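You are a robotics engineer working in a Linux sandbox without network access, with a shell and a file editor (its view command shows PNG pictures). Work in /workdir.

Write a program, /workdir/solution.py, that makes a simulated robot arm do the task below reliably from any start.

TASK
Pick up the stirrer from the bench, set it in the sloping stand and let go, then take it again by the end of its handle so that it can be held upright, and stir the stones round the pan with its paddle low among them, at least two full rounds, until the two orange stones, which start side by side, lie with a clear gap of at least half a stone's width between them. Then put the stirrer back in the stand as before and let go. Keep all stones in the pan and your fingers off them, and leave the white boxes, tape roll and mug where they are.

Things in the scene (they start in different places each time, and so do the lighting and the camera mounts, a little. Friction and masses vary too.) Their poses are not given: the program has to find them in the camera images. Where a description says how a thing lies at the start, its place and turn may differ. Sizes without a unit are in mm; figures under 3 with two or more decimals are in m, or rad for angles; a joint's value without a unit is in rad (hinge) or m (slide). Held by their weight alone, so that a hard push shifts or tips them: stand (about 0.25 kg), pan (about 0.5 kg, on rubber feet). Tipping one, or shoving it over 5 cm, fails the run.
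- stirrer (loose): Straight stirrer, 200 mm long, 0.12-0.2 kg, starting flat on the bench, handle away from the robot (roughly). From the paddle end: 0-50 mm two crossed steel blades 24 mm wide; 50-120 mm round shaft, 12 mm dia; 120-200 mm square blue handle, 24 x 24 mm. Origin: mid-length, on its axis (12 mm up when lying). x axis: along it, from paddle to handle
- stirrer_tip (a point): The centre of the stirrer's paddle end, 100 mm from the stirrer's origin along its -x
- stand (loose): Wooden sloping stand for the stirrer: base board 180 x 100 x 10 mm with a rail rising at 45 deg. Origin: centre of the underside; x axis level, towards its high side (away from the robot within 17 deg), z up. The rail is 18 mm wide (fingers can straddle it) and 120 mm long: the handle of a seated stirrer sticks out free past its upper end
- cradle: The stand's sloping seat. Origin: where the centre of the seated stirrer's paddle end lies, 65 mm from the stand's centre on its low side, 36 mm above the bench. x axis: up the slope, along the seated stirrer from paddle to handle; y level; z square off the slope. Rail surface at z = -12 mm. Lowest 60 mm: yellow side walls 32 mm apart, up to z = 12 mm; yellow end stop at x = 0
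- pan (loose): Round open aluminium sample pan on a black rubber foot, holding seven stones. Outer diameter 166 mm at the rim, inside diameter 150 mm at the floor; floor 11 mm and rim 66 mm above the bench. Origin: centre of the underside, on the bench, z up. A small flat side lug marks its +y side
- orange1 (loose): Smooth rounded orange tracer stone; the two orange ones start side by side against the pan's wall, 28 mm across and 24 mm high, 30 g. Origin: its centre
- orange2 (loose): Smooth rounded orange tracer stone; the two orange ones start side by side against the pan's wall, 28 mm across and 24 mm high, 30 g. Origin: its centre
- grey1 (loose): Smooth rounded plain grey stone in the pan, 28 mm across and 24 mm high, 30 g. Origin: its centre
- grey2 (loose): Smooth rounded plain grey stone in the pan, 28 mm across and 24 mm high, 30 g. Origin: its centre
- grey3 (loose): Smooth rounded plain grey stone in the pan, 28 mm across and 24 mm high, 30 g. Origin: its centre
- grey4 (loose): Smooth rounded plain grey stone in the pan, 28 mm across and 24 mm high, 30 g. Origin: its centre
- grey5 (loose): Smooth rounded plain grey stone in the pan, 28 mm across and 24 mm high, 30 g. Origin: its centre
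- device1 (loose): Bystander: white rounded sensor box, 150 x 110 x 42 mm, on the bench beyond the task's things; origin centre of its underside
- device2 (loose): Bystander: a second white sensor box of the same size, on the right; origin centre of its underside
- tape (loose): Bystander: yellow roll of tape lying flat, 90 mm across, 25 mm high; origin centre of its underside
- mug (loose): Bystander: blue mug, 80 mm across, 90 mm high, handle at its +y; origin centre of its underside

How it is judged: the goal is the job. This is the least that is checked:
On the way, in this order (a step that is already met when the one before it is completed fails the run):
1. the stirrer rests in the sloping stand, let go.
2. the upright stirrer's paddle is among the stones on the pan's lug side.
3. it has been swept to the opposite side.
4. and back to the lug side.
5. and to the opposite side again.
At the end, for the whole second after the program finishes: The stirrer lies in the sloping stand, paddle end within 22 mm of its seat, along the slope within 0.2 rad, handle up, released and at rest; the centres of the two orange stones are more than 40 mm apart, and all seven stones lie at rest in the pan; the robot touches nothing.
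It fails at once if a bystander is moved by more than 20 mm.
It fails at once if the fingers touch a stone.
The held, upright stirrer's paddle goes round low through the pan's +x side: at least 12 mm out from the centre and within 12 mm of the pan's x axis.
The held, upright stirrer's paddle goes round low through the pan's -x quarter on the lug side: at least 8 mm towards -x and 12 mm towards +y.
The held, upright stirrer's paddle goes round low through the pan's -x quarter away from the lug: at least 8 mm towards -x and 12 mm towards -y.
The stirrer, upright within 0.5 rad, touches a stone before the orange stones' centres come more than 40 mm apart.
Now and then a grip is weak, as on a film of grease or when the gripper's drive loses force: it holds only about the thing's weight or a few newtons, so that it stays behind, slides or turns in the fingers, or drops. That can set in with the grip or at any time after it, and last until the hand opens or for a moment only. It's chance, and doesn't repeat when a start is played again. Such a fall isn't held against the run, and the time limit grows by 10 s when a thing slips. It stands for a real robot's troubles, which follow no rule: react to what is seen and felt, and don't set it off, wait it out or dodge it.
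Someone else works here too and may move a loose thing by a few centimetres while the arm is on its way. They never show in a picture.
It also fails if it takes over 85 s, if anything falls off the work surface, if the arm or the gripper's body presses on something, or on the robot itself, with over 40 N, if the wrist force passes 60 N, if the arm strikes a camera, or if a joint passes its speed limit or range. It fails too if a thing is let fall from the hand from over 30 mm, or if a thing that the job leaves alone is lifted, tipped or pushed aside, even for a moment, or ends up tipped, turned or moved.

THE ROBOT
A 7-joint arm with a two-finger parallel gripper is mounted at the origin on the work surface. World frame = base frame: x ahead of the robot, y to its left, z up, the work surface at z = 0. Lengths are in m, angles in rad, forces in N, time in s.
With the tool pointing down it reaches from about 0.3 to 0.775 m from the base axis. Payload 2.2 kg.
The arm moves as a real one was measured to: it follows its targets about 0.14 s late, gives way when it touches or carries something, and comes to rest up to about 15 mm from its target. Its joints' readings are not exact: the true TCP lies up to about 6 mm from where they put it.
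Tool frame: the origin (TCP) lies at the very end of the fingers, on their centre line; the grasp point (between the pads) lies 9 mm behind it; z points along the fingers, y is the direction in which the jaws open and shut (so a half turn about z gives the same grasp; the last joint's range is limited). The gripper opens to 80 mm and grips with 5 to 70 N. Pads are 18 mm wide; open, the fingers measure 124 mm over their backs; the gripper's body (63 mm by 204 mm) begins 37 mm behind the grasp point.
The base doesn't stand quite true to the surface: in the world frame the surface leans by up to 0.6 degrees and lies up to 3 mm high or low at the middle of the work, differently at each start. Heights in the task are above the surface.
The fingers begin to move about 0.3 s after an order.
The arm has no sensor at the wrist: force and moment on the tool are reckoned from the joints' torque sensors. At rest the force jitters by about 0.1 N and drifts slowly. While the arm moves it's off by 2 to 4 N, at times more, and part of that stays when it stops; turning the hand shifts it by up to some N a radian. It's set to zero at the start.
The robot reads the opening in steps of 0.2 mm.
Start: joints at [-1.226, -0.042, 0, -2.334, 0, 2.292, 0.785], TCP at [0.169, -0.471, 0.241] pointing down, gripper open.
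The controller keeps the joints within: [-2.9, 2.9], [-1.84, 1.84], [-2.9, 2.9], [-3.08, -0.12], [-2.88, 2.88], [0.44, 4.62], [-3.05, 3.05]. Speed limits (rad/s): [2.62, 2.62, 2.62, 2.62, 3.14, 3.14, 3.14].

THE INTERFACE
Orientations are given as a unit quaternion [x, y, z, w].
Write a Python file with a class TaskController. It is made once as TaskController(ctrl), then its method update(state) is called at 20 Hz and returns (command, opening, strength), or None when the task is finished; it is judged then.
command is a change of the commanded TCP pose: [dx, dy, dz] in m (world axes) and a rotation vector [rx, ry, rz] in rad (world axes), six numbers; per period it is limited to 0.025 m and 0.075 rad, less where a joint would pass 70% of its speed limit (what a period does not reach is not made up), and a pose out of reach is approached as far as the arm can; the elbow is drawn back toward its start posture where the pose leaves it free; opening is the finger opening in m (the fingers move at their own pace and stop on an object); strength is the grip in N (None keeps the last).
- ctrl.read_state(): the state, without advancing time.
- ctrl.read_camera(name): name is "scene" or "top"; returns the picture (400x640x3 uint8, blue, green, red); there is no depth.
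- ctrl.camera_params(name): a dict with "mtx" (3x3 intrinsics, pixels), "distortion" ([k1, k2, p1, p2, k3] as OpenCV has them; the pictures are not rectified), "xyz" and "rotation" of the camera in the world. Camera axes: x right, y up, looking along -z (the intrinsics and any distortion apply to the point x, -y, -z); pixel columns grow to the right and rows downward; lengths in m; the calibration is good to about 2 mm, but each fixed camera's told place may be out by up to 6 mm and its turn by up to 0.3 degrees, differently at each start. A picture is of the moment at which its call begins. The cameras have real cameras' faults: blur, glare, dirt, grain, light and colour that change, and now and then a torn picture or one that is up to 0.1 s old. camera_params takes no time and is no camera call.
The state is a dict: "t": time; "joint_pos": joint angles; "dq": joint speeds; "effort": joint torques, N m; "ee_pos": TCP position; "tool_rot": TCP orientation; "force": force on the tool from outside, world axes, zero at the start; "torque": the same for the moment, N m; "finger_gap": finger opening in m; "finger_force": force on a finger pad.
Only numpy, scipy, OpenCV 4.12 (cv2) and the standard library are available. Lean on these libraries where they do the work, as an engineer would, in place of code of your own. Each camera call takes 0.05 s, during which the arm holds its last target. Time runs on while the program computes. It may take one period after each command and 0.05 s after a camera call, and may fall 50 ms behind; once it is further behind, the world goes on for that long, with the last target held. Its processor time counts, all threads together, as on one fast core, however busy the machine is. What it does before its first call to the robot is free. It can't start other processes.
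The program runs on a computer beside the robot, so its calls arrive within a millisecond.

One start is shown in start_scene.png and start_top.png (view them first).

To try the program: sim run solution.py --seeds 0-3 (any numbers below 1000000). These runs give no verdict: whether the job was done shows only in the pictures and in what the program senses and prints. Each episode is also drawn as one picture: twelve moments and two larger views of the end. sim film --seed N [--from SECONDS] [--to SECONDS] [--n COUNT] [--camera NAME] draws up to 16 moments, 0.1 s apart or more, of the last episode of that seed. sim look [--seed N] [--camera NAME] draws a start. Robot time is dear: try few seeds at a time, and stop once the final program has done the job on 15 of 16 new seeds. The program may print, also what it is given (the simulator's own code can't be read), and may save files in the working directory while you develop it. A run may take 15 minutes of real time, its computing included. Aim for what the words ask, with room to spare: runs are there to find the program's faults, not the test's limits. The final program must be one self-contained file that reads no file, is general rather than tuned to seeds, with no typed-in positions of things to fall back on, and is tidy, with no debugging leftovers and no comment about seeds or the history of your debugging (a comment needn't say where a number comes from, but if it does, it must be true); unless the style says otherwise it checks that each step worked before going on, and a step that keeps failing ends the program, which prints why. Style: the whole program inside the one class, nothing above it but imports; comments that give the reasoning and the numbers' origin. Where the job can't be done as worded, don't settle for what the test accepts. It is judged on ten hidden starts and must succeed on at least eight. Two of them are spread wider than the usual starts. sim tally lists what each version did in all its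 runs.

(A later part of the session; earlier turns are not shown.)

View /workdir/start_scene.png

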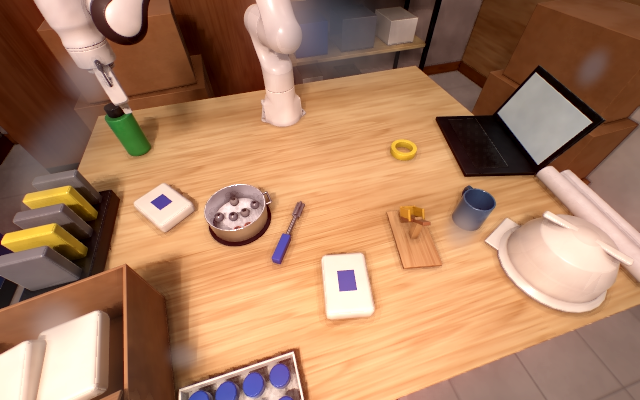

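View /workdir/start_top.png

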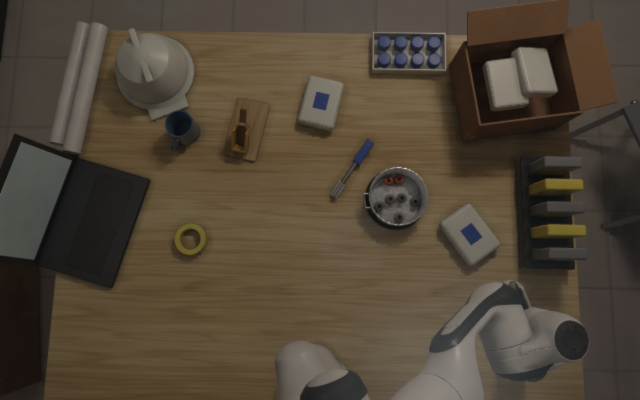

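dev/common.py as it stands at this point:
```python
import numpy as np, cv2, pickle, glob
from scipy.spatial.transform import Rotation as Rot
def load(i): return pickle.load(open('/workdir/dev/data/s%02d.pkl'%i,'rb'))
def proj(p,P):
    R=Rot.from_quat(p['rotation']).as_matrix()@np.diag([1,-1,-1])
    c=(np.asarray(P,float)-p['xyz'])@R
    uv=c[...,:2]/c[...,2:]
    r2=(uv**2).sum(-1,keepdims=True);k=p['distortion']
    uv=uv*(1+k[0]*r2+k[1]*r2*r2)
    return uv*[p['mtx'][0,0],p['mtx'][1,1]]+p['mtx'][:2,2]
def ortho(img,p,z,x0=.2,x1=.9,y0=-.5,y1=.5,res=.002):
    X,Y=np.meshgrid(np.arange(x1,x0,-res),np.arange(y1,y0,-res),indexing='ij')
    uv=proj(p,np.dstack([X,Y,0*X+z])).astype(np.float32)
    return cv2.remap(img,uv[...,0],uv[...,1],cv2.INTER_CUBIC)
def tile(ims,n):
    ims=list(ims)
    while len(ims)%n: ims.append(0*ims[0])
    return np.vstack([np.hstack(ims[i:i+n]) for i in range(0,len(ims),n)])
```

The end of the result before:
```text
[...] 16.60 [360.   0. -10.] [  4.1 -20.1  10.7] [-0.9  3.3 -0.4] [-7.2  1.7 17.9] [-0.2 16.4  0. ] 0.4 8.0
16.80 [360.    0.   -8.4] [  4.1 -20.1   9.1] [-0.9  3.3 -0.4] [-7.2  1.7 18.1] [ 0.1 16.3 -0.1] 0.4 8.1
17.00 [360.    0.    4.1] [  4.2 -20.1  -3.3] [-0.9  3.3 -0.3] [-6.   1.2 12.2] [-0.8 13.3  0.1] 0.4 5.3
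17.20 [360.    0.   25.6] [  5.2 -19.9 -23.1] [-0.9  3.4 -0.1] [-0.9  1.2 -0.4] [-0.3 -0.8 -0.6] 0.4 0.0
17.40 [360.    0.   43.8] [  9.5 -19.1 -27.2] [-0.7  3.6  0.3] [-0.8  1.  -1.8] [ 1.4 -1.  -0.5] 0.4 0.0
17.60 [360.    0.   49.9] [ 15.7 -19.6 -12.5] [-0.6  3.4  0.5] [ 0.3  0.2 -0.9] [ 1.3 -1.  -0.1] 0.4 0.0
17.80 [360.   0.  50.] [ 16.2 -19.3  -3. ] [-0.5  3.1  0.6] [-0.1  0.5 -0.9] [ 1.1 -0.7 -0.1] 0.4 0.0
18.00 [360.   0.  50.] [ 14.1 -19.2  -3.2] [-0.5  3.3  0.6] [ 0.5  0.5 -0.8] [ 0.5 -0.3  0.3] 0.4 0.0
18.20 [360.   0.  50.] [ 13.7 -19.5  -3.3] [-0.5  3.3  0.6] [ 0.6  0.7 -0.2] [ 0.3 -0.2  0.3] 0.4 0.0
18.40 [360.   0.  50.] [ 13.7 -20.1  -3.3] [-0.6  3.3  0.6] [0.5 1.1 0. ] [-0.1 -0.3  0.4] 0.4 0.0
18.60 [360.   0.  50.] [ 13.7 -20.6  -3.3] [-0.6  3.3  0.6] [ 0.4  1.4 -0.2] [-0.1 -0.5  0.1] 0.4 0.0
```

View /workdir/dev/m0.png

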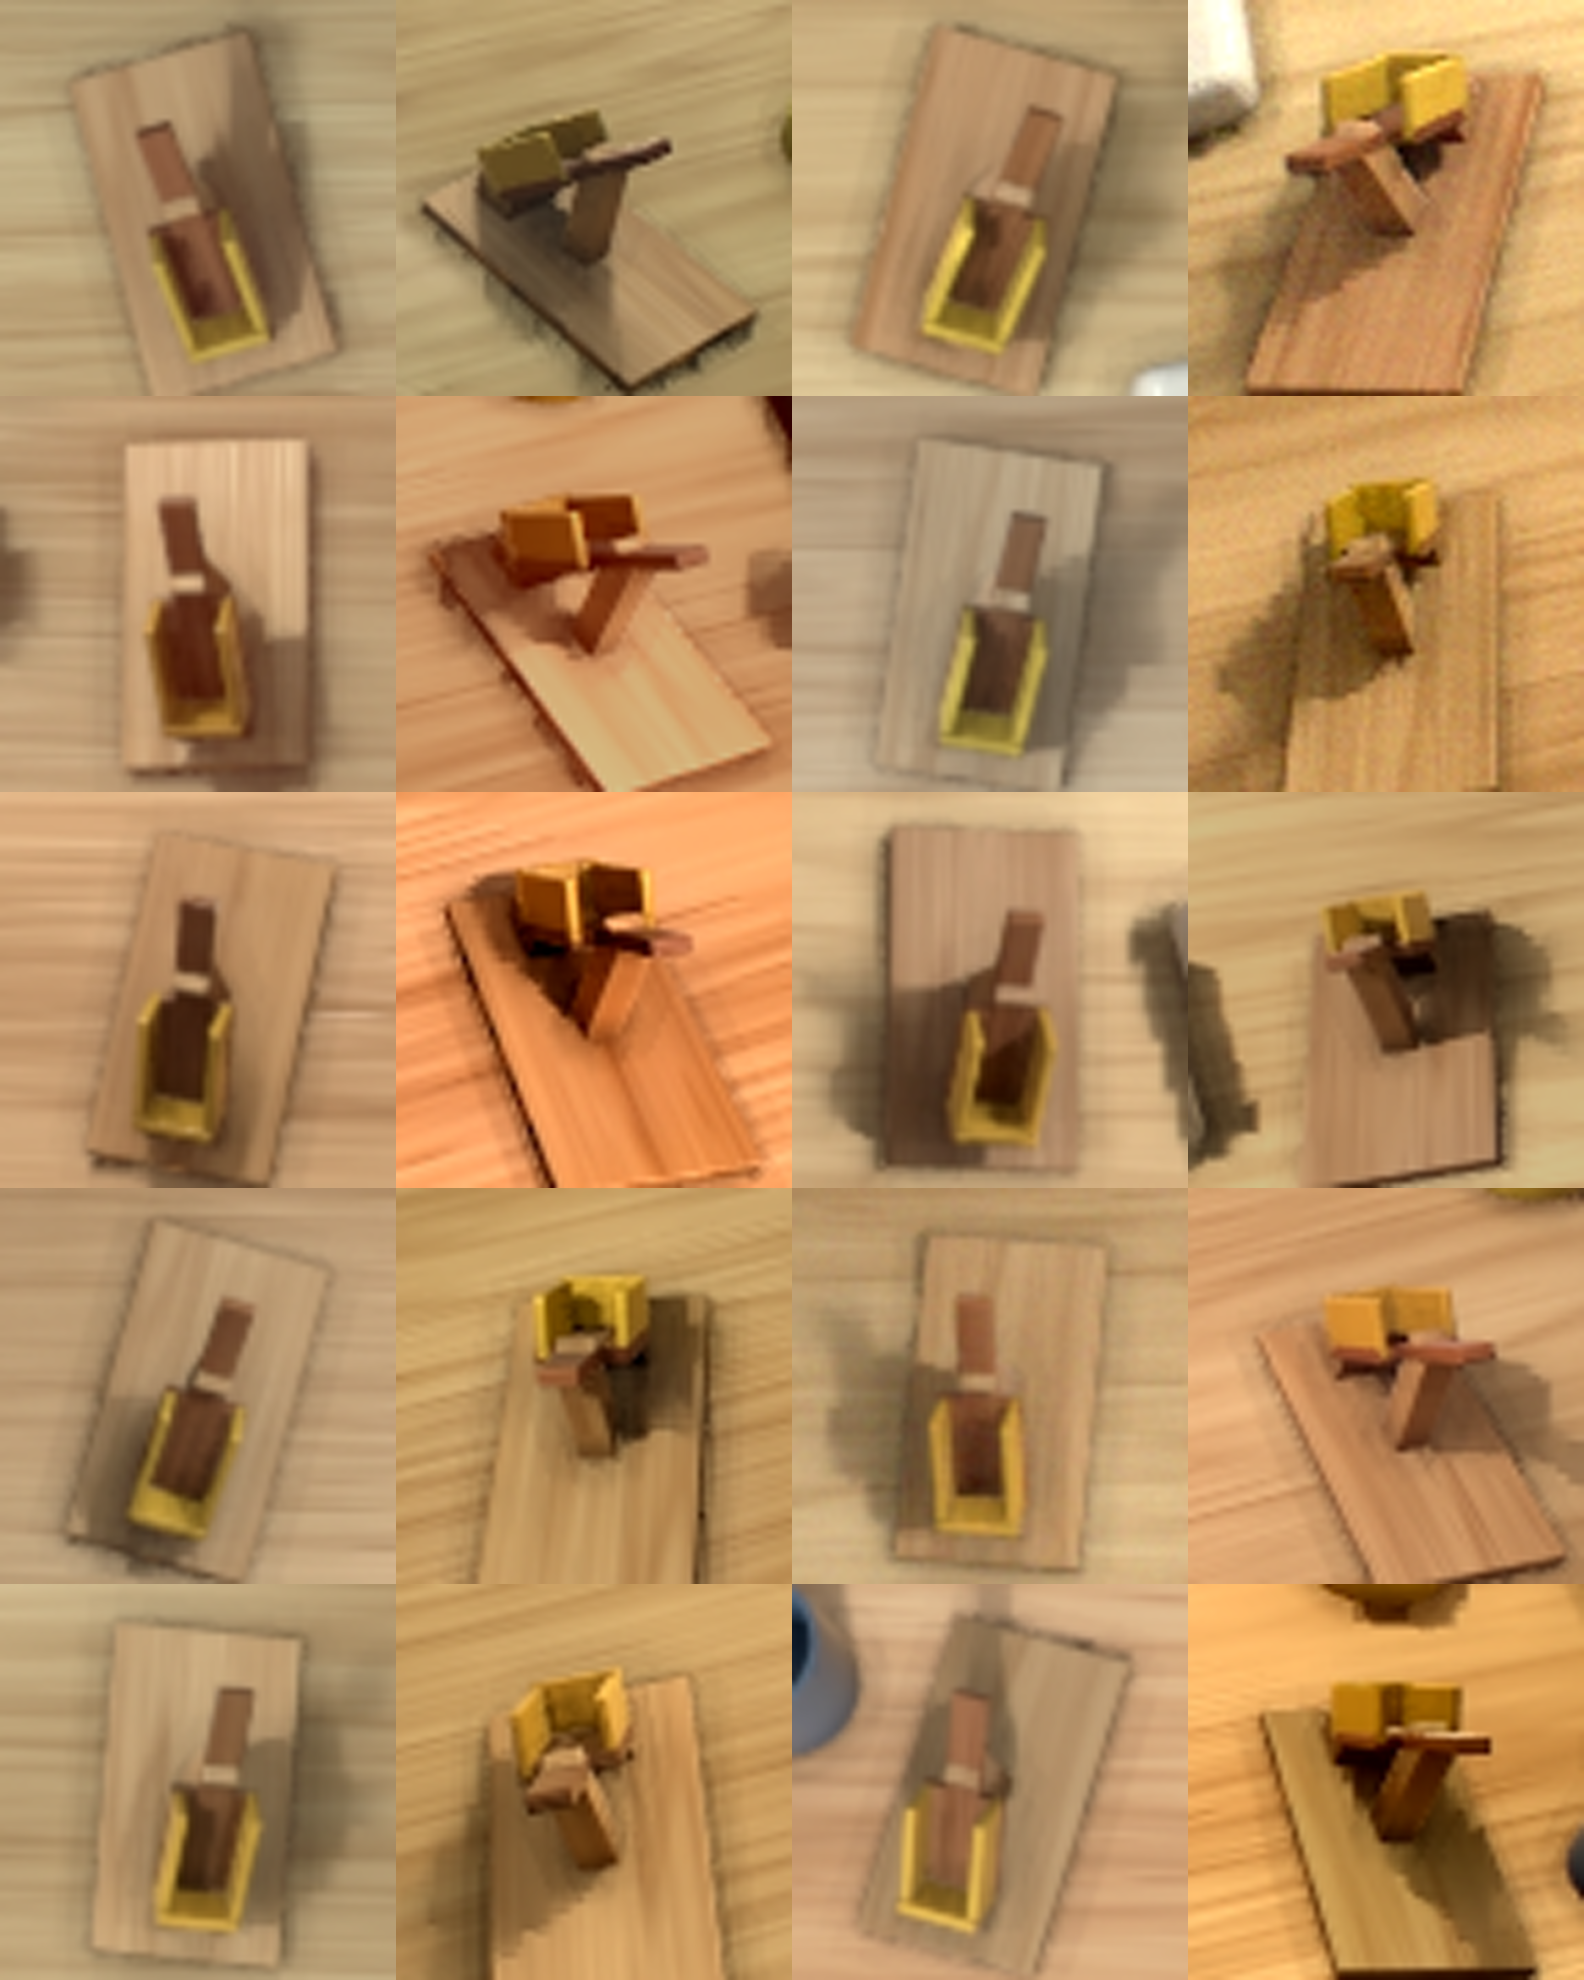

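```bash
cd /workdir/dev; cat > kin.py <<'E'
from common import *
DH=[(0,.333,0),(0,0,-1),(0,.316,1),(.0825,0,1),(-.0825,.384,-1),(0,0,1),(.088,.107,1)]
def fk(q,tcp=.1034):
    T=np.eye(4);F=[]
    for (a,d,s),t in zip(DH,q):
        c=1-abs(s);ct,st=np.cos(t),np.sin(t)
        T=T@np.array([[ct,-st,0,a],[st*c,ct*c,-s,-d*s],[st*s,ct*s,c,d*c],[0,0,0,1]]);F.append(T)
    F=np.array(F);p=T[:3,3]+T[:3,2]*tcp;R=T[:3,:3]@Rot.from_euler('z',-np.pi/4).as_matrix()
    return p,R,np.vstack([np.cross(F[:,:3,2],p-F[:,:3,3]).T,F[:,:3,2].T])
if __name__=='__main__':
  np.set_printoptions(precision=2,suppress=True,linewidth=200)
  L,_=pickle.load(open('data/dyn.pkl','rb'))
  for st,p,q in L[:280:5]:
    P,R,J=fk(st['joint_pos'])
    print('%.2f'%st['t'],st['joint_pos'],st['dq'],R.T@(st['ee_pos']-P)*1e3,'%.3f'%(Rot.from_matrix(R).inv()*Rot.from_quat(st['tool_rot'])).magnitude(),'%.3f'%np.linalg.svd(J)[1][-1])
E
python3 kin.py
```

View /workdir/pics/film_25_2.png

```text
0.00 [-1.23 -0.04  0.   -2.33 -0.    2.29  0.79] [ 0.  0.  0. -0.  0.  0.  0.] [-0.  -0.   8.8] 0.000 0.219
0.25 [-1.23 -0.04  0.   -2.33  0.    2.29  0.79] [ 0.   -0.    0.02 -0.01 -0.    0.    0.  ] [-0.  -0.   8.8] 0.000 0.219
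0.50 [-1.21 -0.05  0.02 -2.35 -0.    2.29  0.78] [ 0.17 -0.09  0.16 -0.16 -0.    0.   -0.08] [ 0.  -0.   8.8] 0.000 0.220
0.75 [-1.13 -0.1   0.08 -2.42  0.    2.29  0.75] [ 0.44 -0.36  0.33 -0.37  0.09  0.   -0.13] [ 0.  -0.   8.8] 0.000 0.222
1.00 [-0.99 -0.2   0.18 -2.51  0.04  2.29  0.72] [ 0.69 -0.32  0.45 -0.26  0.19  0.   -0.1 ] [ 0.  -0.   8.8] 0.000 0.219
1.25 [-0.81 -0.24  0.29 -2.53  0.08  2.29  0.71] [ 0.7   0.01  0.42  0.03  0.06 -0.   -0.03] [ 0.  -0.   8.8] 0.000 0.207
1.50 [-0.66 -0.22  0.38 -2.49  0.08  2.29  0.7 ] [ 0.49  0.2   0.27  0.3  -0.    0.   -0.05] [ 0.  -0.   8.8] 0.000 0.197
1.75 [-0.56 -0.14  0.42 -2.41  0.07  2.29  0.69] [ 0.29  0.35  0.03  0.33 -0.13  0.   -0.02] [ 0.  -0.   8.8] 0.000 0.191
2.00 [-0.52 -0.08  0.42 -2.35  0.05  2.29  0.68] [ 0.13  0.15 -0.08  0.12 -0.04 -0.01 -0.02] [ 0.  -0.   8.8] 0.000 0.191
2.25 [-0.49 -0.06  0.38 -2.34  0.04  2.29  0.68] [ 0.12 -0.   -0.14  0.   -0.01 -0.01 -0.01] [ 0.  -0.   8.8] 0.000 0.195
2.50 [-0.45 -0.06  0.35 -2.34  0.04  2.29  0.68] [ 0.13 -0.   -0.12  0.   -0.01 -0.   -0.  ] [ 0.  -0.   8.8] 0.000 0.199
2.75 [-0.42 -0.06  0.32 -2.34  0.04  2.29  0.68] [ 0.11 -0.   -0.11  0.   -0.01 -0.    0.  ] [ 0.  -0.   8.8] 0.000 0.202
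3.00 [-0.4  -0.06  0.3  -2.34  0.03  2.29  0.68] [ 0.1   0.   -0.1   0.   -0.01  0.    0.  ] [-0.  -0.   8.8] 0.000 0.205
3.25 [-0.37 -0.06  0.27 -2.34  0.03  2.29  0.68] [ 0.11  0.   -0.07 -0.   -0.    0.02  0.  ] [ 0.  -0.   8.8] 0.000 0.207
3.50 [-0.33 -0.06  0.27 -2.35  0.03  2.37  0.7 ] [ 0.3   0.    0.01 -0.2  -0.    0.73  0.27] [ 0.  -0.   8.8] 0.000 0.206
3.75 [-0.24 -0.06  0.3  -2.44  0.02  2.64  0.83] [ 0.32 -0.    0.3  -0.4  -0.41  1.3   0.94] [ 0.  -0.   8.8] 0.000 0.179
4.00 [-0.22 -0.06  0.41 -2.51 -0.33  2.91  1.26] [-0.19  0.01  0.43 -0.12 -2.07  0.62  2.21] [ 0.  -0.   8.8] 0.000 0.089
4.25 [-0.3  -0.05  0.49 -2.5  -0.87  2.99  1.8 ] [-0.23  0.13  0.2   0.21 -2.14  0.09  2.08] [ 0.  -0.   8.8] 0.000 0.061
4.50 [-0.31 -0.01  0.5  -2.44 -1.2   2.99  2.13] [ 0.03  0.13 -0.01  0.16 -0.42 -0.    0.43] [ 0.  -0.   8.8] 0.000 0.066
4.75 [-0.28  0.01  0.48 -2.43 -1.23  2.99  2.16] [ 0.17  0.02 -0.17  0.02 -0.    0.   -0.  ] [ 0.  -0.   8.8] 0.000 0.068
5.00 [-0.23  0.01  0.43 -2.42 -1.23  2.99  2.16] [ 0.17 -0.   -0.16 -0.    0.    0.   -0.  ] [ 0.  -0.   8.8] 0.000 0.070
5.25 [-0.19  0.01  0.39 -2.42 -1.23  2.99  2.16] [ 0.15  0.   -0.15 -0.   -0.   -0.   -0.  ] [ 0.  -0.   8.8] 0.000 0.070
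5.50 [-0.16  0.01  0.36 -2.42 -1.23  2.99  2.16] [ 0.13 -0.   -0.13  0.   -0.   -0.   -0.  ] [ 0.  -0.   8.8] 0.000 0.071
5.75 [-0.13  0.01  0.33 -2.42 -1.23  2.99  2.16] [ 0.12  0.01 -0.13  0.02  0.   -0.    0.  ] [ 0.  -0.   8.8] 0.000 0.072
6.00 [-0.1   0.01  0.3  -2.41 -1.23  2.99  2.16] [ 0.11  0.03 -0.12  0.03  0.    0.    0.  ] [ 0.  -0.   8.8] 0.000 0.073
6.25 [-0.07  0.02  0.27 -2.41 -1.23  2.99  2.16] [ 0.11  0.   -0.11  0.    0.   -0.    0.  ] [ 0.  -0.   8.8] 0.000 0.074
6.50 [-0.04  0.02  0.24 -2.41 -1.23  2.99  2.16] [ 0.1  0.  -0.1  0.   0.   0.  -0. ] [-0.  -0.   8.8] 0.000 0.074
6.75 [-0.02  0.02  0.22 -2.41 -1.23  2.99  2.16] [ 0.1   0.   -0.08  0.01  0.   -0.   -0.  ] [-0.  -0.   8.8] 0.000 0.075
7.00 [ 0.01  0.02  0.2  -2.41 -1.23  2.99  2.16] [ 0.09  0.01 -0.08  0.01  0.   -0.    0.  ] [-0.  -0.   8.8] 0.000 0.075
7.25 [ 0.03  0.02  0.18 -2.41 -1.23  2.99  2.16] [ 0.07  0.   -0.08  0.    0.   -0.   -0.  ] [ 0.  -0.   8.8] 0.000 0.076
7.50 [ 0.04  0.02  0.16 -2.41 -1.23  2.99  2.16] [ 0.07 -0.   -0.07 -0.   -0.   -0.   -0.  ] [ 0.  -0.   8.8] 0.000 0.076
7.75 [ 0.06  0.02  0.15 -2.41 -1.23  2.99  2.16] [ 0.06  0.   -0.06  0.01  0.   -0.    0.  ] [-0.  -0.   8.8] 0.000 0.076
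8.00 [ 0.08  0.02  0.13 -2.4  -1.22  2.99  2.16] [ 0.06  0.   -0.05  0.01  0.02 -0.    0.  ] [-0.  -0.   8.8] 0.000 0.077
8.25 [ 0.09  0.02  0.12 -2.4  -1.22  2.99  2.16] [ 0.05 -0.   -0.05  0.    0.   -0.    0.  ] [-0.  -0.   8.8] 0.000 0.077
8.50 [ 0.1   0.02  0.11 -2.4  -1.22  2.99  2.16] [ 0.05  0.   -0.05 -0.    0.    0.    0.  ] [-0.  -0.   8.8] 0.000 0.077
8.75 [ 0.11  0.02  0.1  -2.4  -1.22  2.99  2.16] [ 0.02 -0.   -0.07  0.    0.    0.   -0.  ] [ 0.  -0.   8.8] 0.000 0.077
9.00 [ 0.11  0.02  0.08 -2.4  -1.22  3.    2.15] [ 0.01 -0.   -0.05  0.   -0.    0.01 -0.02] [-0.  -0.   8.8] 0.000 0.077
9.25 [ 0.12  0.02  0.07 -2.4  -1.22  3.    2.15] [ 0.04 -0.   -0.03 -0.    0.    0.   -0.  ] [ 0.  -0.   8.8] 0.000 0.077
9.50 [ 0.13  0.02  0.07 -2.4  -1.22  3.    2.15] [ 0.03 -0.   -0.03 -0.   -0.    0.   -0.  ] [ 0.  -0.   8.8] 0.000 0.077
9.75 [ 0.13  0.02  0.06 -2.4  -1.23  3.    2.16] [ 0.03  0.03 -0.05 -0.   -0.34  0.01  0.22] [-0.  -0.   8.8] 0.000 0.077
10.00 [ 0.14  0.04  0.04 -2.4  -1.32  3.    2.24] [ 0.03  0.09 -0.05  0.01 -0.1   0.03  0.1 ] [ 0.  -0.   8.8] 0.000 0.075
10.25 [ 0.15  0.05  0.03 -2.4  -1.33  3.01  2.25] [ 0.03 -0.   -0.03  0.01  0.    0.    0.  ] [-0.  -0.   8.8] 0.000 0.075
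10.50 [ 0.15  0.05  0.03 -2.4  -1.33  3.01  2.25] [ 0.02  0.   -0.03  0.    0.   -0.   -0.  ] [ 0.  -0.   8.8] 0.000 0.075
10.75 [ 0.16  0.05  0.02 -2.4  -1.32  3.01  2.24] [-0.   -0.   -0.02 -0.01  0.14  0.01 -0.06] [-0.  -0.   8.8] 0.000 0.075
11.00 [ 0.16  0.05  0.01 -2.44 -1.02  3.01  1.96] [-0.   -0.12 -0.02 -0.41  2.05 -0.   -2.01] [ 0.  -0.   8.8] 0.000 0.074
11.25 [ 0.19 -0.03 -0.03 -2.56 -0.49  2.95  1.42] [ 0.36 -0.51 -0.44 -0.48  1.98 -0.78 -2.08] [-0.  -0.   8.8] 0.000 0.103
11.50 [ 0.25 -0.18 -0.16 -2.66 -0.21  2.68  1.06] [-0.   -0.58 -0.45 -0.29  0.43 -1.13 -0.89] [ 0.  -0.   8.8] 0.000 0.208
11.75 [ 0.24 -0.28 -0.25 -2.71 -0.16  2.45  0.92] [-0.15 -0.22 -0.17 -0.11  0.03 -0.61 -0.36] [ 0.  -0.   8.8] 0.000 0.197
12.00 [ 0.2  -0.3  -0.26 -2.72 -0.16  2.37  0.86] [-0.08  0.    0.   -0.01  0.03 -0.09 -0.1 ] [-0.  -0.   8.8] 0.000 0.195
12.25 [ 0.19 -0.3  -0.25 -2.73 -0.15  2.37  0.85] [-0.06  0.    0.07 -0.04  0.05  0.   -0.02] [ 0.  -0.   8.8] 0.000 0.195
12.50 [ 0.17 -0.28 -0.23 -2.76 -0.13  2.44  0.84] [-0.05  0.32  0.03 -0.22  0.09  0.63 -0.08] [-0.  -0.   8.8] 0.000 0.188
12.75 [ 0.16 -0.13 -0.23 -2.81 -0.08  2.65  0.81] [ 0.    0.87  0.06 -0.06  0.32  0.91 -0.22] [ 0.  -0.   8.8] 0.000 0.171
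13.00 [ 0.15  0.09 -0.19 -2.8   0.01  2.85  0.74] [-0.1   0.75  0.2   0.08  0.3   0.58 -0.19] [-0.  -0.   8.8] 0.000 0.141
13.25 [ 0.13  0.21 -0.15 -2.78  0.04  2.92  0.72] [-0.08  0.19  0.08  0.09 -0.    0.06 -0.  ] [-0.  -0.   8.8] 0.000 0.146
13.50 [ 0.11  0.22 -0.14 -2.77  0.04  2.92  0.72] [-0.04 -0.    0.03  0.01  0.   -0.    0.  ] [ 0.  -0.   8.8] 0.000 0.151
13.75 [ 0.11  0.22 -0.14 -2.77  0.04  2.92  0.72] [-0.03  0.    0.03  0.    0.    0.   -0.  ] [ 0.  -0.   8.8] 0.000 0.153
```

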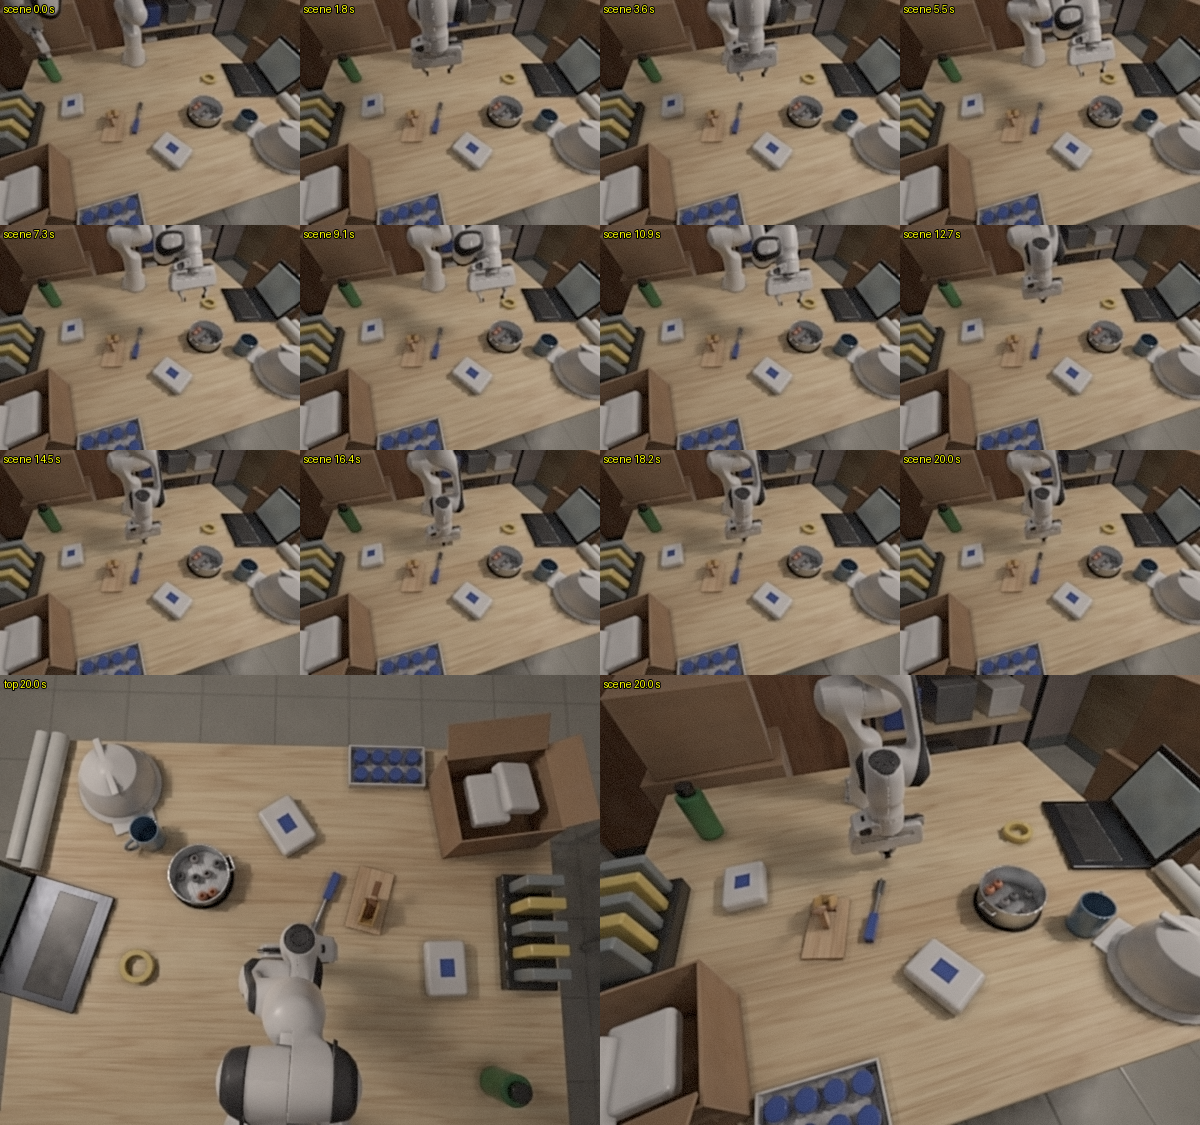

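```bash
cd /workdir/dev; cat > t.py <<'E'
from common import *
for i in range(24):
    d=load(i);o=[]
    for n in('top','scene'):
        a=np.array(d[n],np.float32);m=np.median(a,0)
        for f in a:
            e=np.abs(cv2.GaussianBlur(f-m,(0,0),1)).mean((1,2));o.append('%.1f/%.1f'%(np.median(e),e.max()))
    print(i,*o)
cv2.imwrite('m0.png',tile([load(i)['scene'][0][110:330,120:520] for i in range(24)],4))
E
python3 t.py
```

View /workdir/dev/m0.png

```text
0 0.1/0.1 0.1/0.1 0.1/0.1 0.1/0.1 0.9/2.5 2.5/6.9 2.5/5.3 1.0/1.8
1 0.1/0.1 0.1/0.1 0.1/0.1 0.1/0.1 3.9/8.3 9.3/25.1 10.2/23.5 3.6/7.5
2 0.2/0.4 0.3/0.6 0.3/0.6 0.2/0.4 0.7/3.3 2.5/5.0 1.9/8.1 0.7/2.5
3 0.8/1.4 1.7/3.2 1.7/3.2 0.8/1.5 0.5/1.8 1.6/7.3 1.6/7.1 0.5/1.8
4 1.0/2.4 3.0/7.8 3.2/6.6 1.0/2.4 1.6/4.2 4.6/11.6 5.0/13.7 1.6/3.6
5 0.1/0.1 0.1/0.1 0.1/0.1 0.1/0.1 1.6/3.7 1.7/3.8 1.7/4.7 1.5/2.9
6 1.2/2.5 2.3/5.6 2.4/5.5 1.2/2.0 1.0/1.8 1.1/2.1 1.2/2.3 1.1/1.9
7 0.2/0.3 0.5/1.0 0.5/1.0 0.2/0.3 0.6/1.5 0.5/1.4 0.5/1.2 0.9/2.2
8 1.2/1.9 1.2/1.7 1.2/1.7 1.2/1.6 1.7/2.3 1.0/1.4 0.9/1.4 1.7/2.3
9 1.3/2.8 3.8/7.8 3.6/8.2 1.3/2.8 0.2/0.3 0.1/0.1 1.9/2.2 0.1/0.1
10 5.8/11.3 17.6/34.0 16.5/35.2 5.8/11.6 0.1/0.1 0.1/0.1 0.1/0.1 0.1/0.1
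11 0.2/0.3 0.2/0.3 0.2/0.3 0.2/0.3 0.3/0.5 0.3/0.4 0.8/1.1 0.3/0.4
12 0.2/0.3 0.2/0.4 0.2/0.3 0.2/0.4 0.3/0.7 0.8/2.7 0.9/2.2 0.3/0.8
13 0.7/1.0 0.7/1.0 0.7/1.0 0.7/1.0 1.0/1.5 0.4/0.6 0.9/1.3 0.4/0.6
14 3.4/7.2 10.4/22.5 10.5/22.4 3.4/7.2 6.2/12.4 15.6/35.1 14.4/38.6 6.4/11.7
15 0.2/0.2 0.2/0.3 0.2/0.3 0.2/0.2 0.6/1.3 1.6/4.0 1.7/4.3 0.6/1.3
16 0.7/1.2 0.7/1.0 0.7/1.0 0.7/1.1 0.5/1.0 1.2/2.6 1.3/3.2 0.5/1.1
17 1.0/1.9 3.1/6.0 3.0/6.3 1.0/1.9 1.7/3.7 1.7/5.8 1.7/6.0 1.6/3.2
18 0.1/0.1 0.1/0.1 0.1/0.1 0.1/0.1 3.7/5.8 0.6/1.5 1.0/2.8 0.9/1.7
19 0.2/0.3 0.2/0.3 0.2/0.3 0.2/0.3 2.0/4.0 6.0/17.0 5.9/13.6 1.9/5.3
20 5.6/11.1 16.8/35.0 16.4/35.9 5.6/11.3 0.9/1.2 0.5/0.6 0.6/0.8 0.6/0.8
21 0.2/0.4 0.7/1.3 0.7/1.2 0.2/0.5 0.2/0.2 0.2/0.2 0.8/0.9 1.5/1.6
22 3.6/6.9 11.3/23.8 11.2/22.2 3.6/7.0 2.8/3.3 0.1/0.1 0.6/0.7 0.1/0.1
23 0.1/0.1 0.1/0.1 0.1/0.1 0.1/0.1 0.4/0.8 1.1/2.6 0.9/2.9 0.4/0.8
```

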